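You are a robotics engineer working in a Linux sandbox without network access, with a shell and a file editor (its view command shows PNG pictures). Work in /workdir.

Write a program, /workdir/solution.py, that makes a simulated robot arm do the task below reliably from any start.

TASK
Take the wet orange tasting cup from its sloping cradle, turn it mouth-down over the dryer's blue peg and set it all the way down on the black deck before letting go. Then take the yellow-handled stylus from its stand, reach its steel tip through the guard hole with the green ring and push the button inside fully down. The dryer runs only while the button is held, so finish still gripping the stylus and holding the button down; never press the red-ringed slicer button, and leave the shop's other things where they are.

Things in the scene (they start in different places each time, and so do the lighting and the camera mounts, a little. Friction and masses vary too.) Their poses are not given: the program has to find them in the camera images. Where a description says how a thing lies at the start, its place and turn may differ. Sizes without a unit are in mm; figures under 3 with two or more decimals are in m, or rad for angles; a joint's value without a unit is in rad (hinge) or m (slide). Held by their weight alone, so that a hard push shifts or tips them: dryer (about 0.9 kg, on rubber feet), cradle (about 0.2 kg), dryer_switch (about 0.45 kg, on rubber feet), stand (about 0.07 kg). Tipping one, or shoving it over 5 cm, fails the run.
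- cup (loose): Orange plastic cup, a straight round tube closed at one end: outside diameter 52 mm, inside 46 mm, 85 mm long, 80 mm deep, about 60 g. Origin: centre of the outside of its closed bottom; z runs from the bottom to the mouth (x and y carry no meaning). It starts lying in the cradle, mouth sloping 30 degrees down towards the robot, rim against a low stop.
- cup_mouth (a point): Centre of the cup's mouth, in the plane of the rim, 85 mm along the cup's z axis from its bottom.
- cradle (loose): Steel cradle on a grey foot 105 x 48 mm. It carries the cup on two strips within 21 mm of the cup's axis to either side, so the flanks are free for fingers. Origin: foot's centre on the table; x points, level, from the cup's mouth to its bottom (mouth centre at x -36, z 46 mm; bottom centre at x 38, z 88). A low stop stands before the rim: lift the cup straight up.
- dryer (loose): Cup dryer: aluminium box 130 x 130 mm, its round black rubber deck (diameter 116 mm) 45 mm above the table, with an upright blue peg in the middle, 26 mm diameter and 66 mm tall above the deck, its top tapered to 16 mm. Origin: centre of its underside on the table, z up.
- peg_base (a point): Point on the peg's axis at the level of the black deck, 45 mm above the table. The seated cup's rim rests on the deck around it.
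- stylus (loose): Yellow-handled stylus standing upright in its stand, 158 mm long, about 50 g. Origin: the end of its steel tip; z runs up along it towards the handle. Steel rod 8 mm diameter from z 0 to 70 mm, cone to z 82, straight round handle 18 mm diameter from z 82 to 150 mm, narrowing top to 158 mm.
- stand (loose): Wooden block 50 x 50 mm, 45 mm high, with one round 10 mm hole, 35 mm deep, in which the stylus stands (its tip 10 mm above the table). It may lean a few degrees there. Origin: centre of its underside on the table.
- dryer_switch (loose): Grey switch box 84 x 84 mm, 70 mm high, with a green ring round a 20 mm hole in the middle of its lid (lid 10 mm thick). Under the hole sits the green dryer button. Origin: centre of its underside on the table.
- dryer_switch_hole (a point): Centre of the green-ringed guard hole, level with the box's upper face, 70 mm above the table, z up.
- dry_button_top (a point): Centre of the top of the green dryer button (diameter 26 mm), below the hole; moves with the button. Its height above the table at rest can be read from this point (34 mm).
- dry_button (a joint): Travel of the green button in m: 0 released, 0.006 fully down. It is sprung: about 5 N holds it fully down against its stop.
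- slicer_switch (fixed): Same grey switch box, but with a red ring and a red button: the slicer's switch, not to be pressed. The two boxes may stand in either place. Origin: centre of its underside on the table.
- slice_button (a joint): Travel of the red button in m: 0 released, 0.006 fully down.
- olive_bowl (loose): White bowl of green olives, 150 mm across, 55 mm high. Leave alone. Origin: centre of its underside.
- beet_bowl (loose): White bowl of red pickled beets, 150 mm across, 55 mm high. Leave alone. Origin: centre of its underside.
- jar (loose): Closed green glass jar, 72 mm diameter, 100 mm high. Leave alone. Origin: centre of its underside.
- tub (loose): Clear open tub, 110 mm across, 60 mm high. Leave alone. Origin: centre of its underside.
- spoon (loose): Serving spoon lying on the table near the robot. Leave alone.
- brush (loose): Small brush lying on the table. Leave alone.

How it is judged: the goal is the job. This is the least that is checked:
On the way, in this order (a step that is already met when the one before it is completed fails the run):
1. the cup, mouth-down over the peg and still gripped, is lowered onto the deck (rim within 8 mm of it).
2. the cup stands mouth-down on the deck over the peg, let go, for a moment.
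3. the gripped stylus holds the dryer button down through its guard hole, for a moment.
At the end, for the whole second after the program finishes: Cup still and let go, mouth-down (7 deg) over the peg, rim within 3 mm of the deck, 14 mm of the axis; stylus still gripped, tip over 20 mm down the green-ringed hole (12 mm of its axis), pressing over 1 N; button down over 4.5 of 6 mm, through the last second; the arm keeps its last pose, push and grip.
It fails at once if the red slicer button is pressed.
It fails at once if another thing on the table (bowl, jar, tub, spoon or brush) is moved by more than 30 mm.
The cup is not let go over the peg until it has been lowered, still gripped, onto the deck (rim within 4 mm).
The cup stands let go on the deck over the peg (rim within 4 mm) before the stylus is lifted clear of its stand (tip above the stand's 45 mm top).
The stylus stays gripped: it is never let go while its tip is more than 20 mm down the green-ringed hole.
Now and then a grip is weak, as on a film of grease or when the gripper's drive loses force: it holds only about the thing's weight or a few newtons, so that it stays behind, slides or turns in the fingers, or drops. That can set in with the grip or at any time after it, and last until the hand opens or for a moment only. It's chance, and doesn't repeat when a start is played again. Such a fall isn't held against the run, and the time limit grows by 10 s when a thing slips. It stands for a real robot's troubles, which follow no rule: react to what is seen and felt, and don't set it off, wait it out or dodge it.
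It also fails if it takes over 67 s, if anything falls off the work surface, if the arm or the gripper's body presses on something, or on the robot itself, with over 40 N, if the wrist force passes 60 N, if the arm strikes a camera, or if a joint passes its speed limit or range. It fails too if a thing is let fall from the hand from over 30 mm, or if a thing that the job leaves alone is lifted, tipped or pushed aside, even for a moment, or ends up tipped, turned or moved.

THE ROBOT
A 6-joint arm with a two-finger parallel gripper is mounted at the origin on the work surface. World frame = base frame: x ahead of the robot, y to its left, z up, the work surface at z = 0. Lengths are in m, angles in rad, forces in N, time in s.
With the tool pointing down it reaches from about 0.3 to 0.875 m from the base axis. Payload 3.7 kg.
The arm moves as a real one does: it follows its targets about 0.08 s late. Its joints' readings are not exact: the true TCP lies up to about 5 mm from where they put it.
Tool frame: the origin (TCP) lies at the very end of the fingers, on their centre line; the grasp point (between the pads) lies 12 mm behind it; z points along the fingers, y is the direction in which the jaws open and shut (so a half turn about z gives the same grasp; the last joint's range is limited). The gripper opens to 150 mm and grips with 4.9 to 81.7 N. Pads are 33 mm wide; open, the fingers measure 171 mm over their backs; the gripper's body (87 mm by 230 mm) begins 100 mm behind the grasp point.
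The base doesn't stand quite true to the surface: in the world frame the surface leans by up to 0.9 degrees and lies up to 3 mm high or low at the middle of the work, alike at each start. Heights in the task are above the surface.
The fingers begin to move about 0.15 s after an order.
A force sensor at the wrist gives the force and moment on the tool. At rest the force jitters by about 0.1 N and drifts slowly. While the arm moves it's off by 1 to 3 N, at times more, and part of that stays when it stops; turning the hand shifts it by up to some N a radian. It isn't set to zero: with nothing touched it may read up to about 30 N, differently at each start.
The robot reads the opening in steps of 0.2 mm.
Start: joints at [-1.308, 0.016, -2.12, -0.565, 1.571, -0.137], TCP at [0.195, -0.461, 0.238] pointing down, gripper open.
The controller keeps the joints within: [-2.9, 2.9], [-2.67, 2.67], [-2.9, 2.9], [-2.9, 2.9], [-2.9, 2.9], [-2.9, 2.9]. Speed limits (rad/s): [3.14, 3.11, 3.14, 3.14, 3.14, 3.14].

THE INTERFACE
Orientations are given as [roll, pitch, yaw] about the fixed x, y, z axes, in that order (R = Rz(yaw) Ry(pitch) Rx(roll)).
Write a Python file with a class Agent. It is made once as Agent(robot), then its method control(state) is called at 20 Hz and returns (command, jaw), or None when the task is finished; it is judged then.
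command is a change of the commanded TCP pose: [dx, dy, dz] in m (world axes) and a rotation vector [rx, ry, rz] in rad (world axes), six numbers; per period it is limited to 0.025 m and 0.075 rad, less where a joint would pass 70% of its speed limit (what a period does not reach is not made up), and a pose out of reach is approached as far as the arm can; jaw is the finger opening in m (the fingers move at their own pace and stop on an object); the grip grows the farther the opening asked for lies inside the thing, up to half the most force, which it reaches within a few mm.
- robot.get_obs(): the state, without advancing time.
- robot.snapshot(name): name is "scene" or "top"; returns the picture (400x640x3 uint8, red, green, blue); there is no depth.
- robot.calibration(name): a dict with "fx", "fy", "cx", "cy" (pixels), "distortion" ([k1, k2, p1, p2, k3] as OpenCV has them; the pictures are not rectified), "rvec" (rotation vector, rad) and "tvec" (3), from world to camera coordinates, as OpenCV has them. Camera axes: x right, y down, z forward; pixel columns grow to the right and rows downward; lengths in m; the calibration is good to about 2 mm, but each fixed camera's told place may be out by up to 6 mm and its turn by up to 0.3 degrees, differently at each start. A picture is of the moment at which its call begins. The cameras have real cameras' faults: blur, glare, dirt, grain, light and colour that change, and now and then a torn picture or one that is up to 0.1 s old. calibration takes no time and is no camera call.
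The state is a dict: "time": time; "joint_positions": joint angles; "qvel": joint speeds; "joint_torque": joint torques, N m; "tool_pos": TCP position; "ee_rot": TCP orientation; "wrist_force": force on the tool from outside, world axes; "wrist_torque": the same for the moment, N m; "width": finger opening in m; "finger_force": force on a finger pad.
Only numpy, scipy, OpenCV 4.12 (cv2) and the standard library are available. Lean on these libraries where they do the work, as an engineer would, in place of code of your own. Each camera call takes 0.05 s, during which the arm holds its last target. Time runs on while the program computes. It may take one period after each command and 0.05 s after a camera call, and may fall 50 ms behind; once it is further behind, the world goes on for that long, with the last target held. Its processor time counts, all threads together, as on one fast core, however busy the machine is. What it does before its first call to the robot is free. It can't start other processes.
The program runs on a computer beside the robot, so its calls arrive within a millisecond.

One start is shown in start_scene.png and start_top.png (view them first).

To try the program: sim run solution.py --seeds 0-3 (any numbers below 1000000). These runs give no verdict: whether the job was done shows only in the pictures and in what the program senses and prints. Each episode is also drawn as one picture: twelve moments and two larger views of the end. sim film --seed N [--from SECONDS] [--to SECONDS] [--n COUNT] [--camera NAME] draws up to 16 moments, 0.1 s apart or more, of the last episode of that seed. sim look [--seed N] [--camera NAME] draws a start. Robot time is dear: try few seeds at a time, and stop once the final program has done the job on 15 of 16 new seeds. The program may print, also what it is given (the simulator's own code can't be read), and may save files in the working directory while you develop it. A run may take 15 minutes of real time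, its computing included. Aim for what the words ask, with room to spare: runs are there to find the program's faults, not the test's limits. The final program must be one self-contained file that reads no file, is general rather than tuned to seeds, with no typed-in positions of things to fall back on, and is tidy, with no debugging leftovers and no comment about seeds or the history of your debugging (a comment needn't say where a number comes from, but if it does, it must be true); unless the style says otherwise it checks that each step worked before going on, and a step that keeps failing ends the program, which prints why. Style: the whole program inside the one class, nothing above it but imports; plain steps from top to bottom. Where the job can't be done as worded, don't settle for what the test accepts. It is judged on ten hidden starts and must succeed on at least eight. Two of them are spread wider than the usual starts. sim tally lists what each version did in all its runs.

View /workdir/start_scene.png

View /workdir/start_top.png

```bash
cd /workdir; ls -la; sim --help; sim run --help; sim film --help; sim look --help; nproc; python3 -V
```

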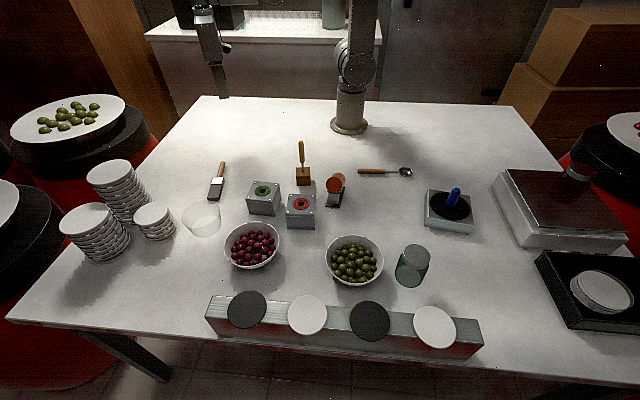

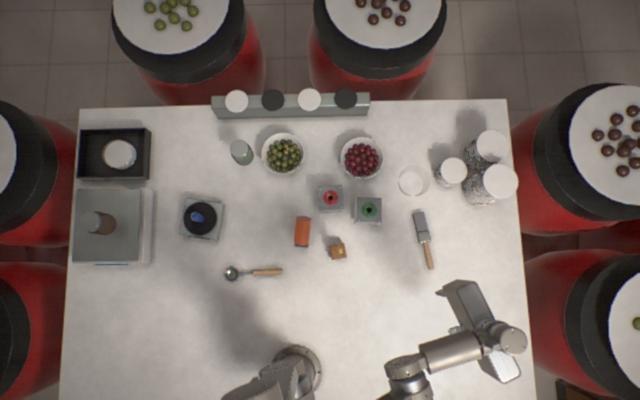

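```text
total 788
drwxr-xr-x  3 agent agent   4096 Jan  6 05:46 .
drwxr-xr-x 23 root  root    4096 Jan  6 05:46 ..
drwxr-xr-x  2 agent agent   4096 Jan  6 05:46 pics
-rw-r--r--  1 agent agent 504319 Jan  1  1970 start_scene.png
-rw-r--r--  1 agent agent 284225 Jan  1  1970 start_top.png
usage: sim [-h] {run,look,film,tally} ...

positional arguments:
  {run,look,film,tally}

options:
  -h, --help            show this help message and exit
usage: sim run [-h] [--seeds SEEDS] [--film] program

positional arguments:
  program

options:
  -h, --help     show this help message and exit
  --seeds SEEDS
  --film
usage: sim film [-h] [--seed SEED] [--from START] [--to STOP] [--n N]
                [--camera CAMERA]

options:
  -h, --help       show this help message and exit
  --seed SEED
  --from START
  --to STOP
  --n N
  --camera CAMERA
usage: sim look [-h] [--seed SEED] [--camera CAMERA]

options:
  -h, --help       show this help message and exit
  --seed SEED
  --camera CAMERA
4
Python 3.13.15
```

```bash
cd /workdir; mkdir -p dev data; cat > dev/grab.py <<'E'
import numpy as np, cv2, pickle, time, os
class Agent:
    def __init__(s, robot):
        s.r=robot
        d={'cal':{n:robot.calibration(n) for n in('scene','top')},'img':{'scene':[],'top':[]},'obs':robot.get_obs()}
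        for i in range(5):
            for n in('scene','top'): d['img'][n].append(robot.snapshot(n))
        k=len(os.listdir('/workdir/data'))
        pickle.dump(d,open('/workdir/data/g%03d_%d.pkl'%(k,os.getpid()),'wb'))
        print(d['cal'],d['obs'],robot.get_obs()['time'])
    def control(s,st): return None
E
time sim run dev/grab.py --seeds 0-3; ls data pics; python3 -c "import cv2,scipy,numpy;print(cv2.__version__,scipy.__version__,numpy.__version__)"; pip list 2>/dev/null
```

```text
seed 0: ran (1.8 s)
  peaks (forces smoothed over 0.04 s; joint_speed as a share of its limit): {'wrist_N': 0.02, 'joint_speed': 0.0}
  printed:
    {'scene': {'fx': 280.5925925925926, 'fy': 280.5925925925926, 'cx': 319.5, 'cy': 199.5, 'distortion': array([ 0.003 , -0.0001,  0.    ,  0.    ,  0.    ]), 'rvec': array([ 1.64033872,  1.8756042 , -0.77390862]), 'tvec': array([ 0.16018675, -0.32182954,  1.2963759 ])}, 'top': {'fx': 388.57, 'fy': 388.52, 'cx': 314.81, 'cy': 204.15, 'distortion': array([-0.04981,  0.05189, -0.00034,  0.00079, -0.01515]), 'rvec': array([ 2.14306071, -2.12145656,  0.15975666]), 'tvec': array([-0.09358352,  0.56557151,  1.28214025])}} {'time': 0.0, 'joint_positions': array([-1.30780058,  0.01619547, -2.12046222, -0.56427438,  1.57080218,
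           -0.13681122]), 'qvel': array([ 1.60471074e-03, -3.04112083e-03, -2.26425224e-03, -6.15540504e-04,
           -2.15361210e-03,  3.11817889e-05]), 'joint_torque': array([-1.19682659e-01, -2.07643157e+01,  1.68429900e+01, -4.83467334e+00,
           -1.80801810e-02,  2.54774436e-02]), 'tool_pos': array([ 0.19449345, -0.46002318,  0.23786616]), 'ee_rot': array([-3.14137042e+00,  1.57135331e-03, -1.17098920e+00]), 'wrist_force': array([  3.62219194,   6.92640876, -11.59947327]), 'wrist_torque': array([ 0.21982455, -0.01215413,  0.06258121]), 'finger_force': 0.0, 'width': 0.150017} 0.5
seed 1: ran (1.8 s)
  peaks (forces smoothed over 0.04 s; joint_speed as a share of its limit): {'wrist_N': 0.02, 'joint_speed': 0.0}
  printed:
    {'scene': {'fx': 280.5925925925926, 'fy': 280.5925925925926, 'cx': 319.5, 'cy': 199.5, 'distortion': array([ 0.003 , -0.0001,  0.    ,  0.    ,  0.    ]), 'rvec': array([ 1.65789801,  1.92739184, -0.77130422]), 'tvec': array([ 0.18057911, -0.36279271,  1.26849132])}, 'top': {'fx': 388.57, 'fy': 388.52, 'cx': 314.81, 'cy': 204.15, 'distortion': array([-0.04981,  0.05189, -0.00034,  0.00079, -0.01515]), 'rvec': array([ 2.15618825, -2.12384674,  0.18930144]), 'tvec': array([-0.10447501,  0.56726389,  1.25990316])}} {'time': 0.0, 'joint_positions': array([-1.30779519,  0.01620042, -2.12046975, -0.56427975,  1.5708037 ,
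           -0.13679694]), 'qvel': array([-0.00035395, -0.0016604 , -0.0018465 ,  0.00044539,  0.00329672,
            0.00250256]), 'joint_torque': array([ -0.10578391, -20.84836133,  16.87471171,  -4.82515508,
             0.05274473,   0.05952557]), 'tool_pos': array([ 0.1944958 , -0.46002   ,  0.23786118]), 'ee_rot': array([-3.14136796e+00,  1.57818344e-03, -1.17099808e+00]), 'wrist_force': array([ 1.02166462, -6.62841878, -2.99176289]), 'wrist_torque': array([0.02615924, 0.00774026, 0.00887578]), 'finger_force': 0.0, 'width': 0.150017} 0.5
seed 2: ran (1.8 s)
  peaks (forces smoothed over 0.04 s; joint_speed as a share of its limit): {'wrist_N': 0.02, 'joint_speed': 0.0}
  printed:
    {'scene': {'fx': 280.5925925925926, 'fy': 280.5925925925926, 'cx': 319.5, 'cy': 199.5, 'distortion': array([ 0.003 , -0.0001,  0.    ,  0.    ,  0.    ]), 'rvec': array([ 1.61847008,  1.91001106, -0.76921766]), 'tvec': array([ 0.15763707, -0.31895175,  1.26974454])}, 'top': {'fx': 388.57, 'fy': 388.52, 'cx': 314.81, 'cy': 204.15, 'distortion': array([-0.04981,  0.05189, -0.00034,  0.00079, -0.01515]), 'rvec': array([ 2.11930168, -2.12064375,  0.12906886]), 'tvec': array([-0.06088493,  0.56051731,  1.26833463])}} {'time': 0.0, 'joint_positions': array([-1.30778792,  0.0162006 , -2.12046627, -0.56427488,  1.57079783,
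           -0.13679261]), 'qvel': array([-0.00070715, -0.0034288 ,  0.00237332,  0.0015852 ,  0.0019243 ,
           -0.00205148]), 'joint_torque': array([-1.19452412e-01, -2.09048577e+01,  1.68404852e+01, -4.83595105e+00,
           -1.22645060e-02, -4.63278801e-02]), 'tool_pos': array([ 0.19449763, -0.46001922,  0.23786175]), 'ee_rot': array([-3.14137357e+00,  1.58055300e-03, -1.17099514e+00]), 'wrist_force': array([-0.27113881, -2.5050627 , -9.96107979]), 'wrist_torque': array([ 0.06577718, -0.14648093,  0.03669368]), 'finger_force': 0.0, 'width': 0.150017} 0.5
seed 3: ran (1.8 s)
  peaks (forces smoothed over 0.04 s; joint_speed as a share of its limit): {'wrist_N': 0.02, 'joint_speed': 0.0}
  printed:
    {'scene': {'fx': 280.5925925925926, 'fy': 280.5925925925926, 'cx': 319.5, 'cy': 199.5, 'distortion': array([ 0.003 , -0.0001,  0.    ,  0.    ,  0.    ]), 'rvec': array([ 1.60525502,  1.91474982, -0.80984477]), 'tvec': array([ 0.19360539, -0.30616737,  1.28359031])}, 'top': {'fx': 388.57, 'fy': 388.52, 'cx': 314.81, 'cy': 204.15, 'distortion': array([-0.04981,  0.05189, -0.00034,  0.00079, -0.01515]), 'rvec': array([ 2.16490827, -2.13484016,  0.11743908]), 'tvec': array([-0.10152196,  0.54577281,  1.31517244])}} {'time': 0.0, 'joint_positions': array([-1.30779316,  0.01619963, -2.12047167, -0.5642755 ,  1.57081097,
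           -0.13679978]), 'qvel': array([-0.0011736 , -0.00074452,  0.00088213,  0.00214901, -0.00035146,
           -0.00138634]), 'joint_torque': array([-1.73095908e-01, -2.09997773e+01,  1.68260460e+01, -4.76404529e+00,
            1.79801747e-02, -9.35096891e-03]), 'tool_pos': array([ 0.19449815, -0.46001713,  0.23785973]), 'ee_rot': array([-3.14136002e+00,  1.58253078e-03, -1.17099320e+00]), 'wrist_force': array([3.27698658, 0.01002455, 0.35134581]), 'wrist_torque': array([-0.01158909, -0.04121197,  0.03310374]), 'finger_force': 0.0, 'width': 0.150017} 0.5
4 run
data:
g000_876.pkl
g001_868.pkl
g002_869.pkl
g003_865.pkl

pics:
4.12.0 1.16.1 2.3.5

real	0m14.765s
user	0m0.039s
sys	0m0.011s
```

```bash
cd /workdir; sim look --seed 0; sim tally; ls pics; cat > dev/v.py <<'E'
import pickle,glob,cv2,numpy as np
fs=sorted(glob.glob('data/g*.pkl'))
for k,f in enumerate(fs[:4]):
    d=pickle.load(open(f,'rb'))
    for n in('scene','top'):
        c=d['cal'][n];R=cv2.Rodrigues(c['rvec'])[0];print(n,-R.T@c['tvec'],R[2])
    a=d['img']['scene'][0][120:280,160:520];b=d['img']['top'][0][130:290,140:500]
    im=np.vstack([a,b]);cv2.imwrite(f'pics/v{k}.png',cv2.resize(im[...,::-1],None,fx=4,fy=4,interpolation=cv2.INTER_CUBIC))
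E
python3 dev/v.py
```

View /workdir/pics/v0.png

View /workdir/pics/v1.png

View /workdir/pics/v2.png

View /workdir/pics/v3.png

```text
picture: /workdir/pics/look_1.png
version 1, dev/grab.py: 4 runs, on seeds 0-3; peak wrist force 0 N, highest fall 0 mm, largest shift of a thing to be left alone 0 mm
The program as it stands hasn't run.
look_1.png
scene [1.15512107e+00 3.32051389e-04 6.66723928e-01] [-0.71148413 -0.11935846 -0.69249108]
top [ 0.37986662 -0.1157291   1.37118975] [ 0.12404552  0.01620336 -0.99214422]
scene [ 1.14972172 -0.00500609  0.67187238] [-0.67956597 -0.10612338 -0.72589801]
top [ 0.3532859  -0.08317316  1.3372848 ] [ 0.16480408 -0.0097261  -0.98627837]
scene [1.13811685e+00 5.50187837e-04 6.65973418e-01] [-0.70276727 -0.09136837 -0.70552816]
top [ 0.35110028 -0.11184397  1.33819986] [ 0.15956675  0.03856534 -0.98643356]
scene [ 1.16557308 -0.0257483   0.67126818] [-0.71208226 -0.07777064 -0.69777545]
top [ 0.35385052 -0.10405121  1.35516633] [ 0.16020799  0.01220752 -0.98700779]
```

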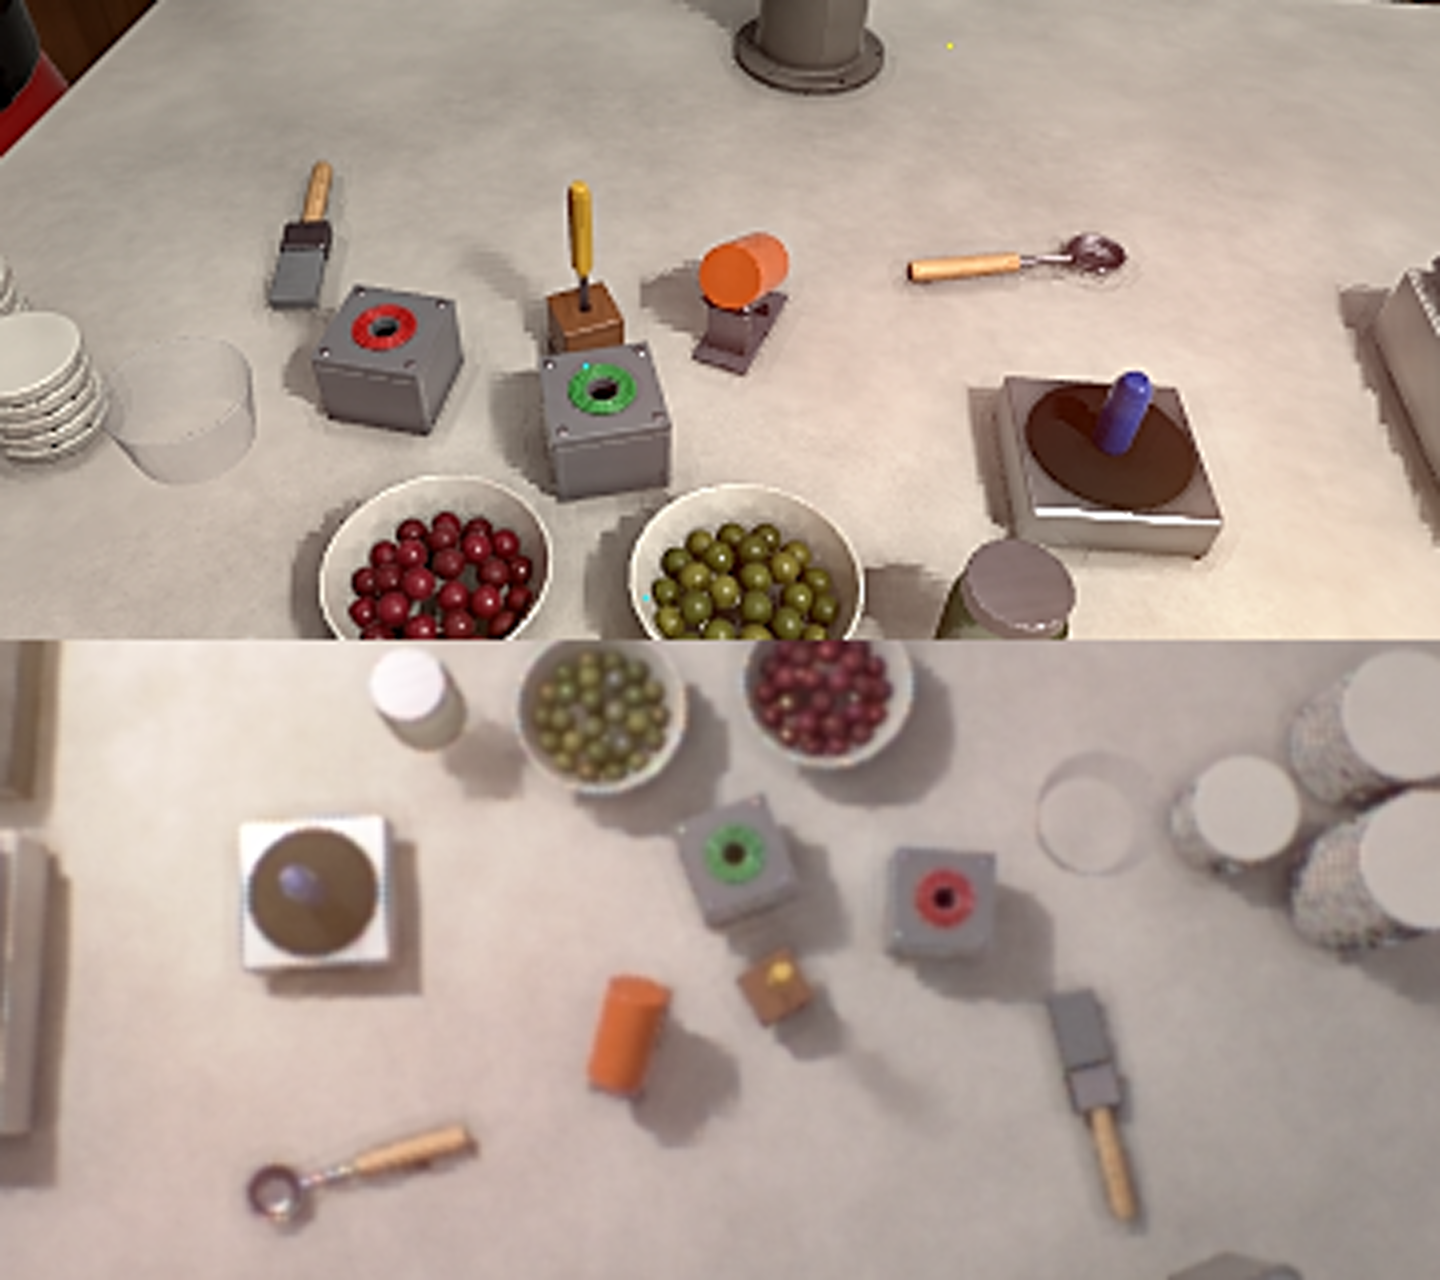

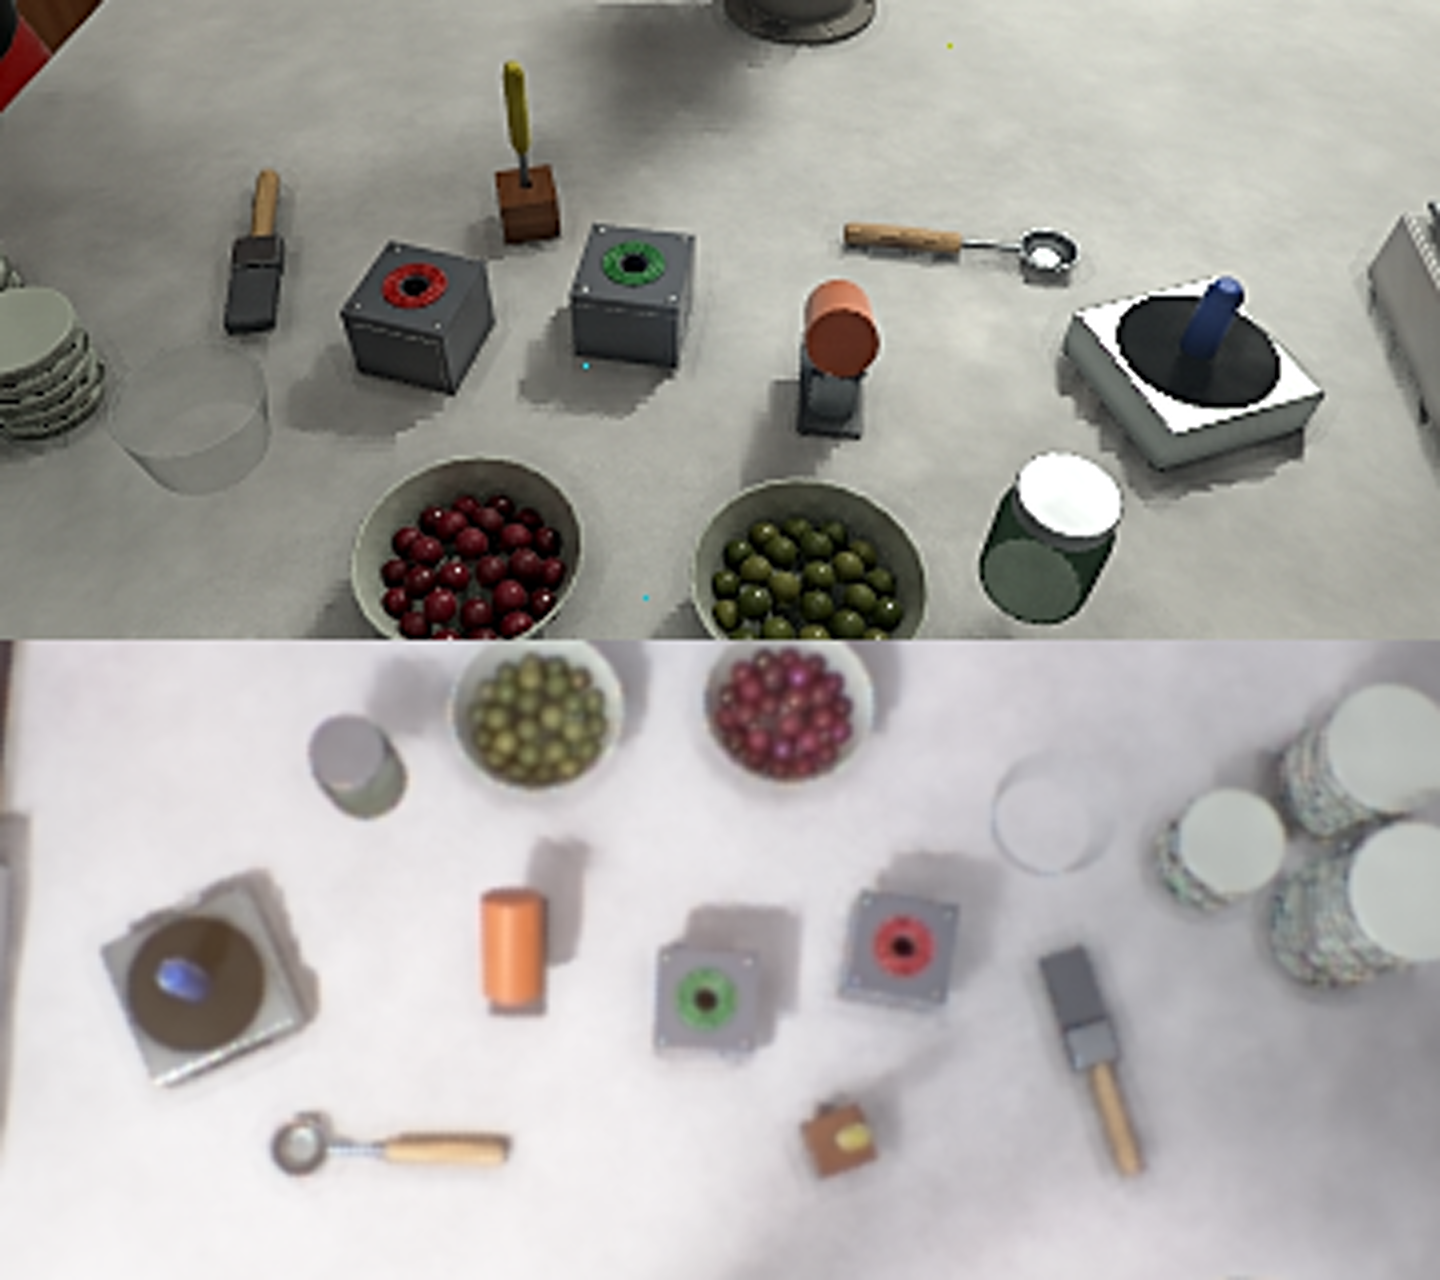

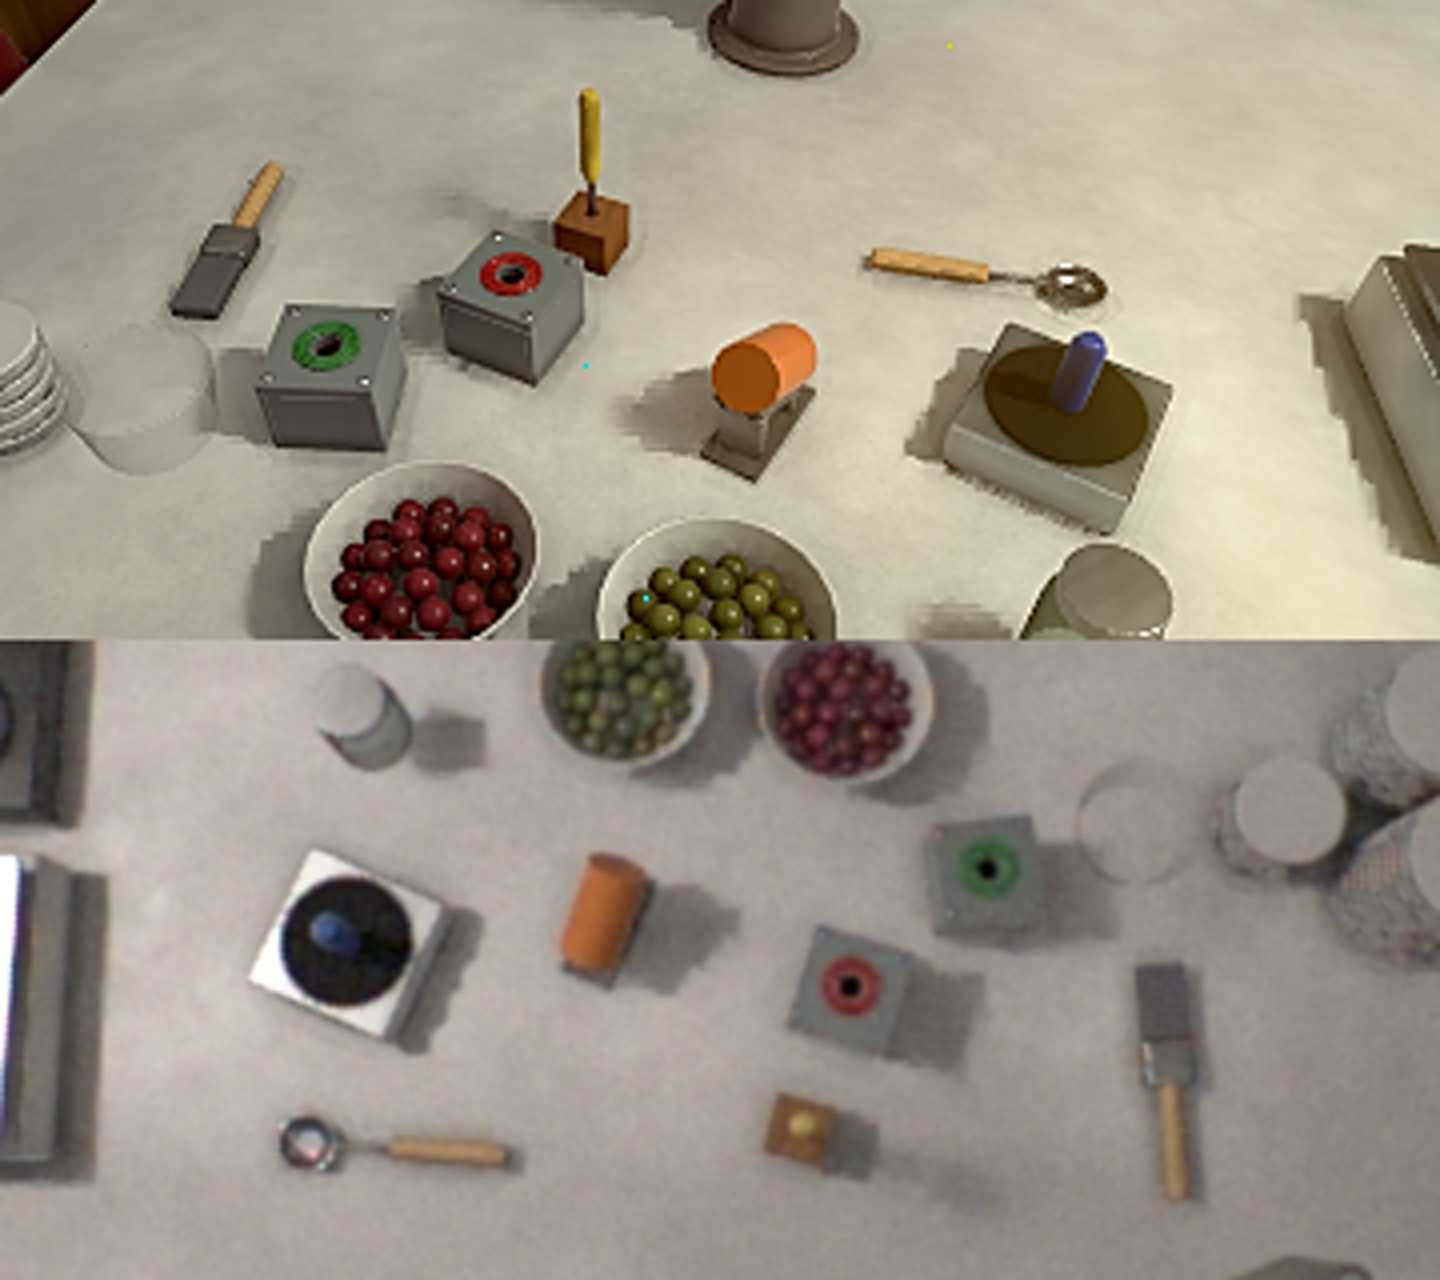

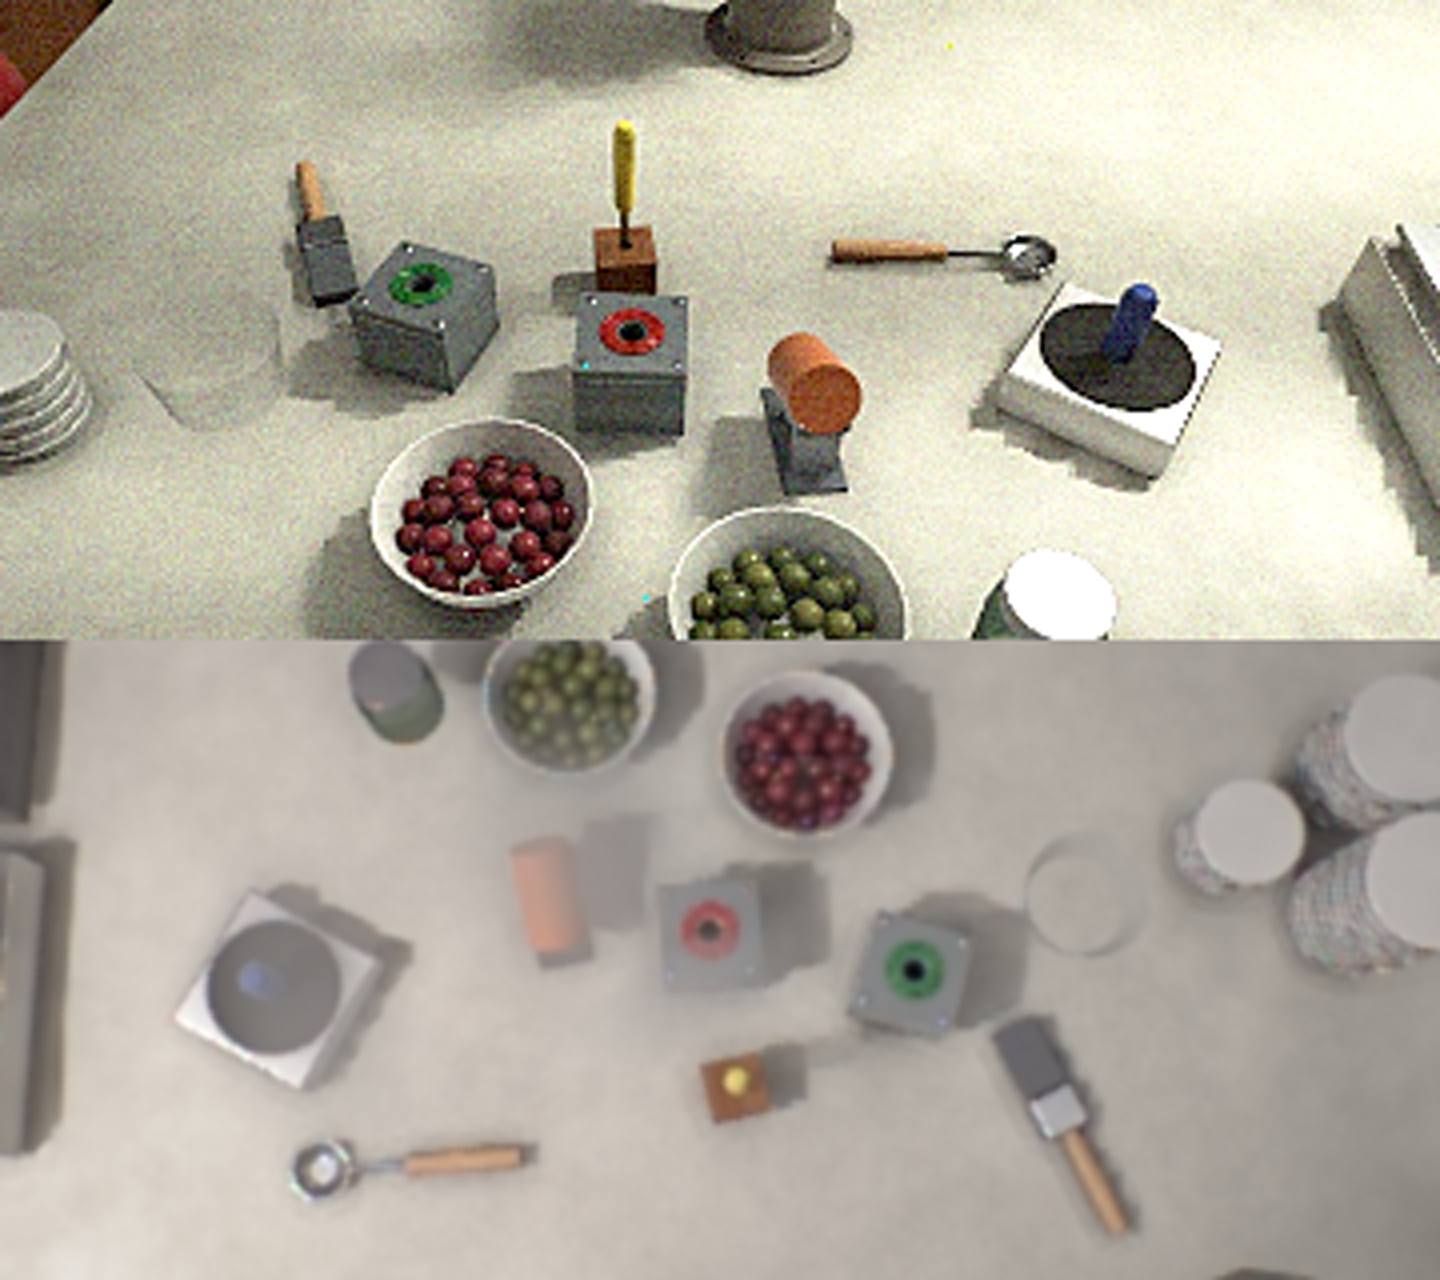

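```bash
cd /workdir; sed -i 's/^        print.*$//; s/range(5)/range(3)/' dev/grab.py; sim run dev/grab.py --seeds 4-27 | grep -c ran
cat > dev/explore.py <<'E'
import numpy as np, cv2, pickle
from scipy.spatial.transform import Rotation as Rot
class Agent:
    def __init__(s, robot):
        s.r=robot; s.log=[]; s.pics=[]; st=robot.get_obs()
        s.p=st['tool_pos'].copy(); s.R=Rot.from_euler('xyz',st['ee_rot']); s.jaw=.15
        s.g=s.run()
    def move(s,p,R,T):
        p0,R0=s.p.copy(),s.R; w=(R*R0.inv()).as_rotvec(); n=int(T*20)
        for i in range(1,n+1):
            u=i/n; u=u*u*(3-2*u)
            pn=p0+(np.array(p)-p0)*u; Rn=Rot.from_rotvec(w*u)*R0
            c=np.r_[pn-s.p,(Rn*s.R.inv()).as_rotvec()]; s.p,s.R=pn,Rn
            yield c
    def wait(s,T):
        for i in range(int(T*20)): yield np.zeros(6)
    def pic(s):
        s.pics.append((s.st,s.r.snapshot('scene'),s.r.snapshot('top')))
    def run(s):
        def O(yaw,tilt): return Rot.from_euler('z',yaw)*Rot.from_euler('y',-tilt)*Rot.from_euler('x',np.pi)
        s.pic()
        s.jaw=.08
        for p,R,T in [((.45,-.1,.25),O(0,0),2),((.52,.05,.20),O(0,0),1),((.52,.05,.22),O(0,-.5),1),((.52,.3,.22),O(0.3,1.05),2.5),((.45,-.1,.22),O(0,.8),2),((.4,.1,.15),O(-1.57,0),2)]:
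            yield from s.move(p,R,T); yield from s.wait(.7); s.pic()
        s.jaw=0; yield from s.wait(1.5); s.pic()
        yield from s.move((.4,.1,.15),O(0,0),1.6); yield from s.wait(.5); s.pic()
        yield from s.move((.4,.1,.12),O(0,0),1.5); yield from s.wait(.5)
        pickle.dump(dict(log=s.log,pics=s.pics,cal={n:s.r.calibration(n) for n in('scene','top')}),open('/workdir/dev/ex.pkl','wb'))
    def control(s,st):
        s.st=st; s.log.append((st,s.p.copy(),s.R.as_rotvec(),s.jaw))
        c=next(s.g,None)
        return None if c is None else (c,s.jaw)
E
sim run dev/explore.py --seeds 1
```

```text
24
seed 1: stopped at 10.45 s: the arm or the gripper's body pressed on something with over 40 N (10.45 s)
  peaks (forces smoothed over 0.04 s; joint_speed as a share of its limit): {'wrist_N': 1.05, 'joint_speed': 0.7}
seed 1 drawn, picture: /workdir/pics/film_29_1.png
1 run
```

View /workdir/pics/film_29_1.png

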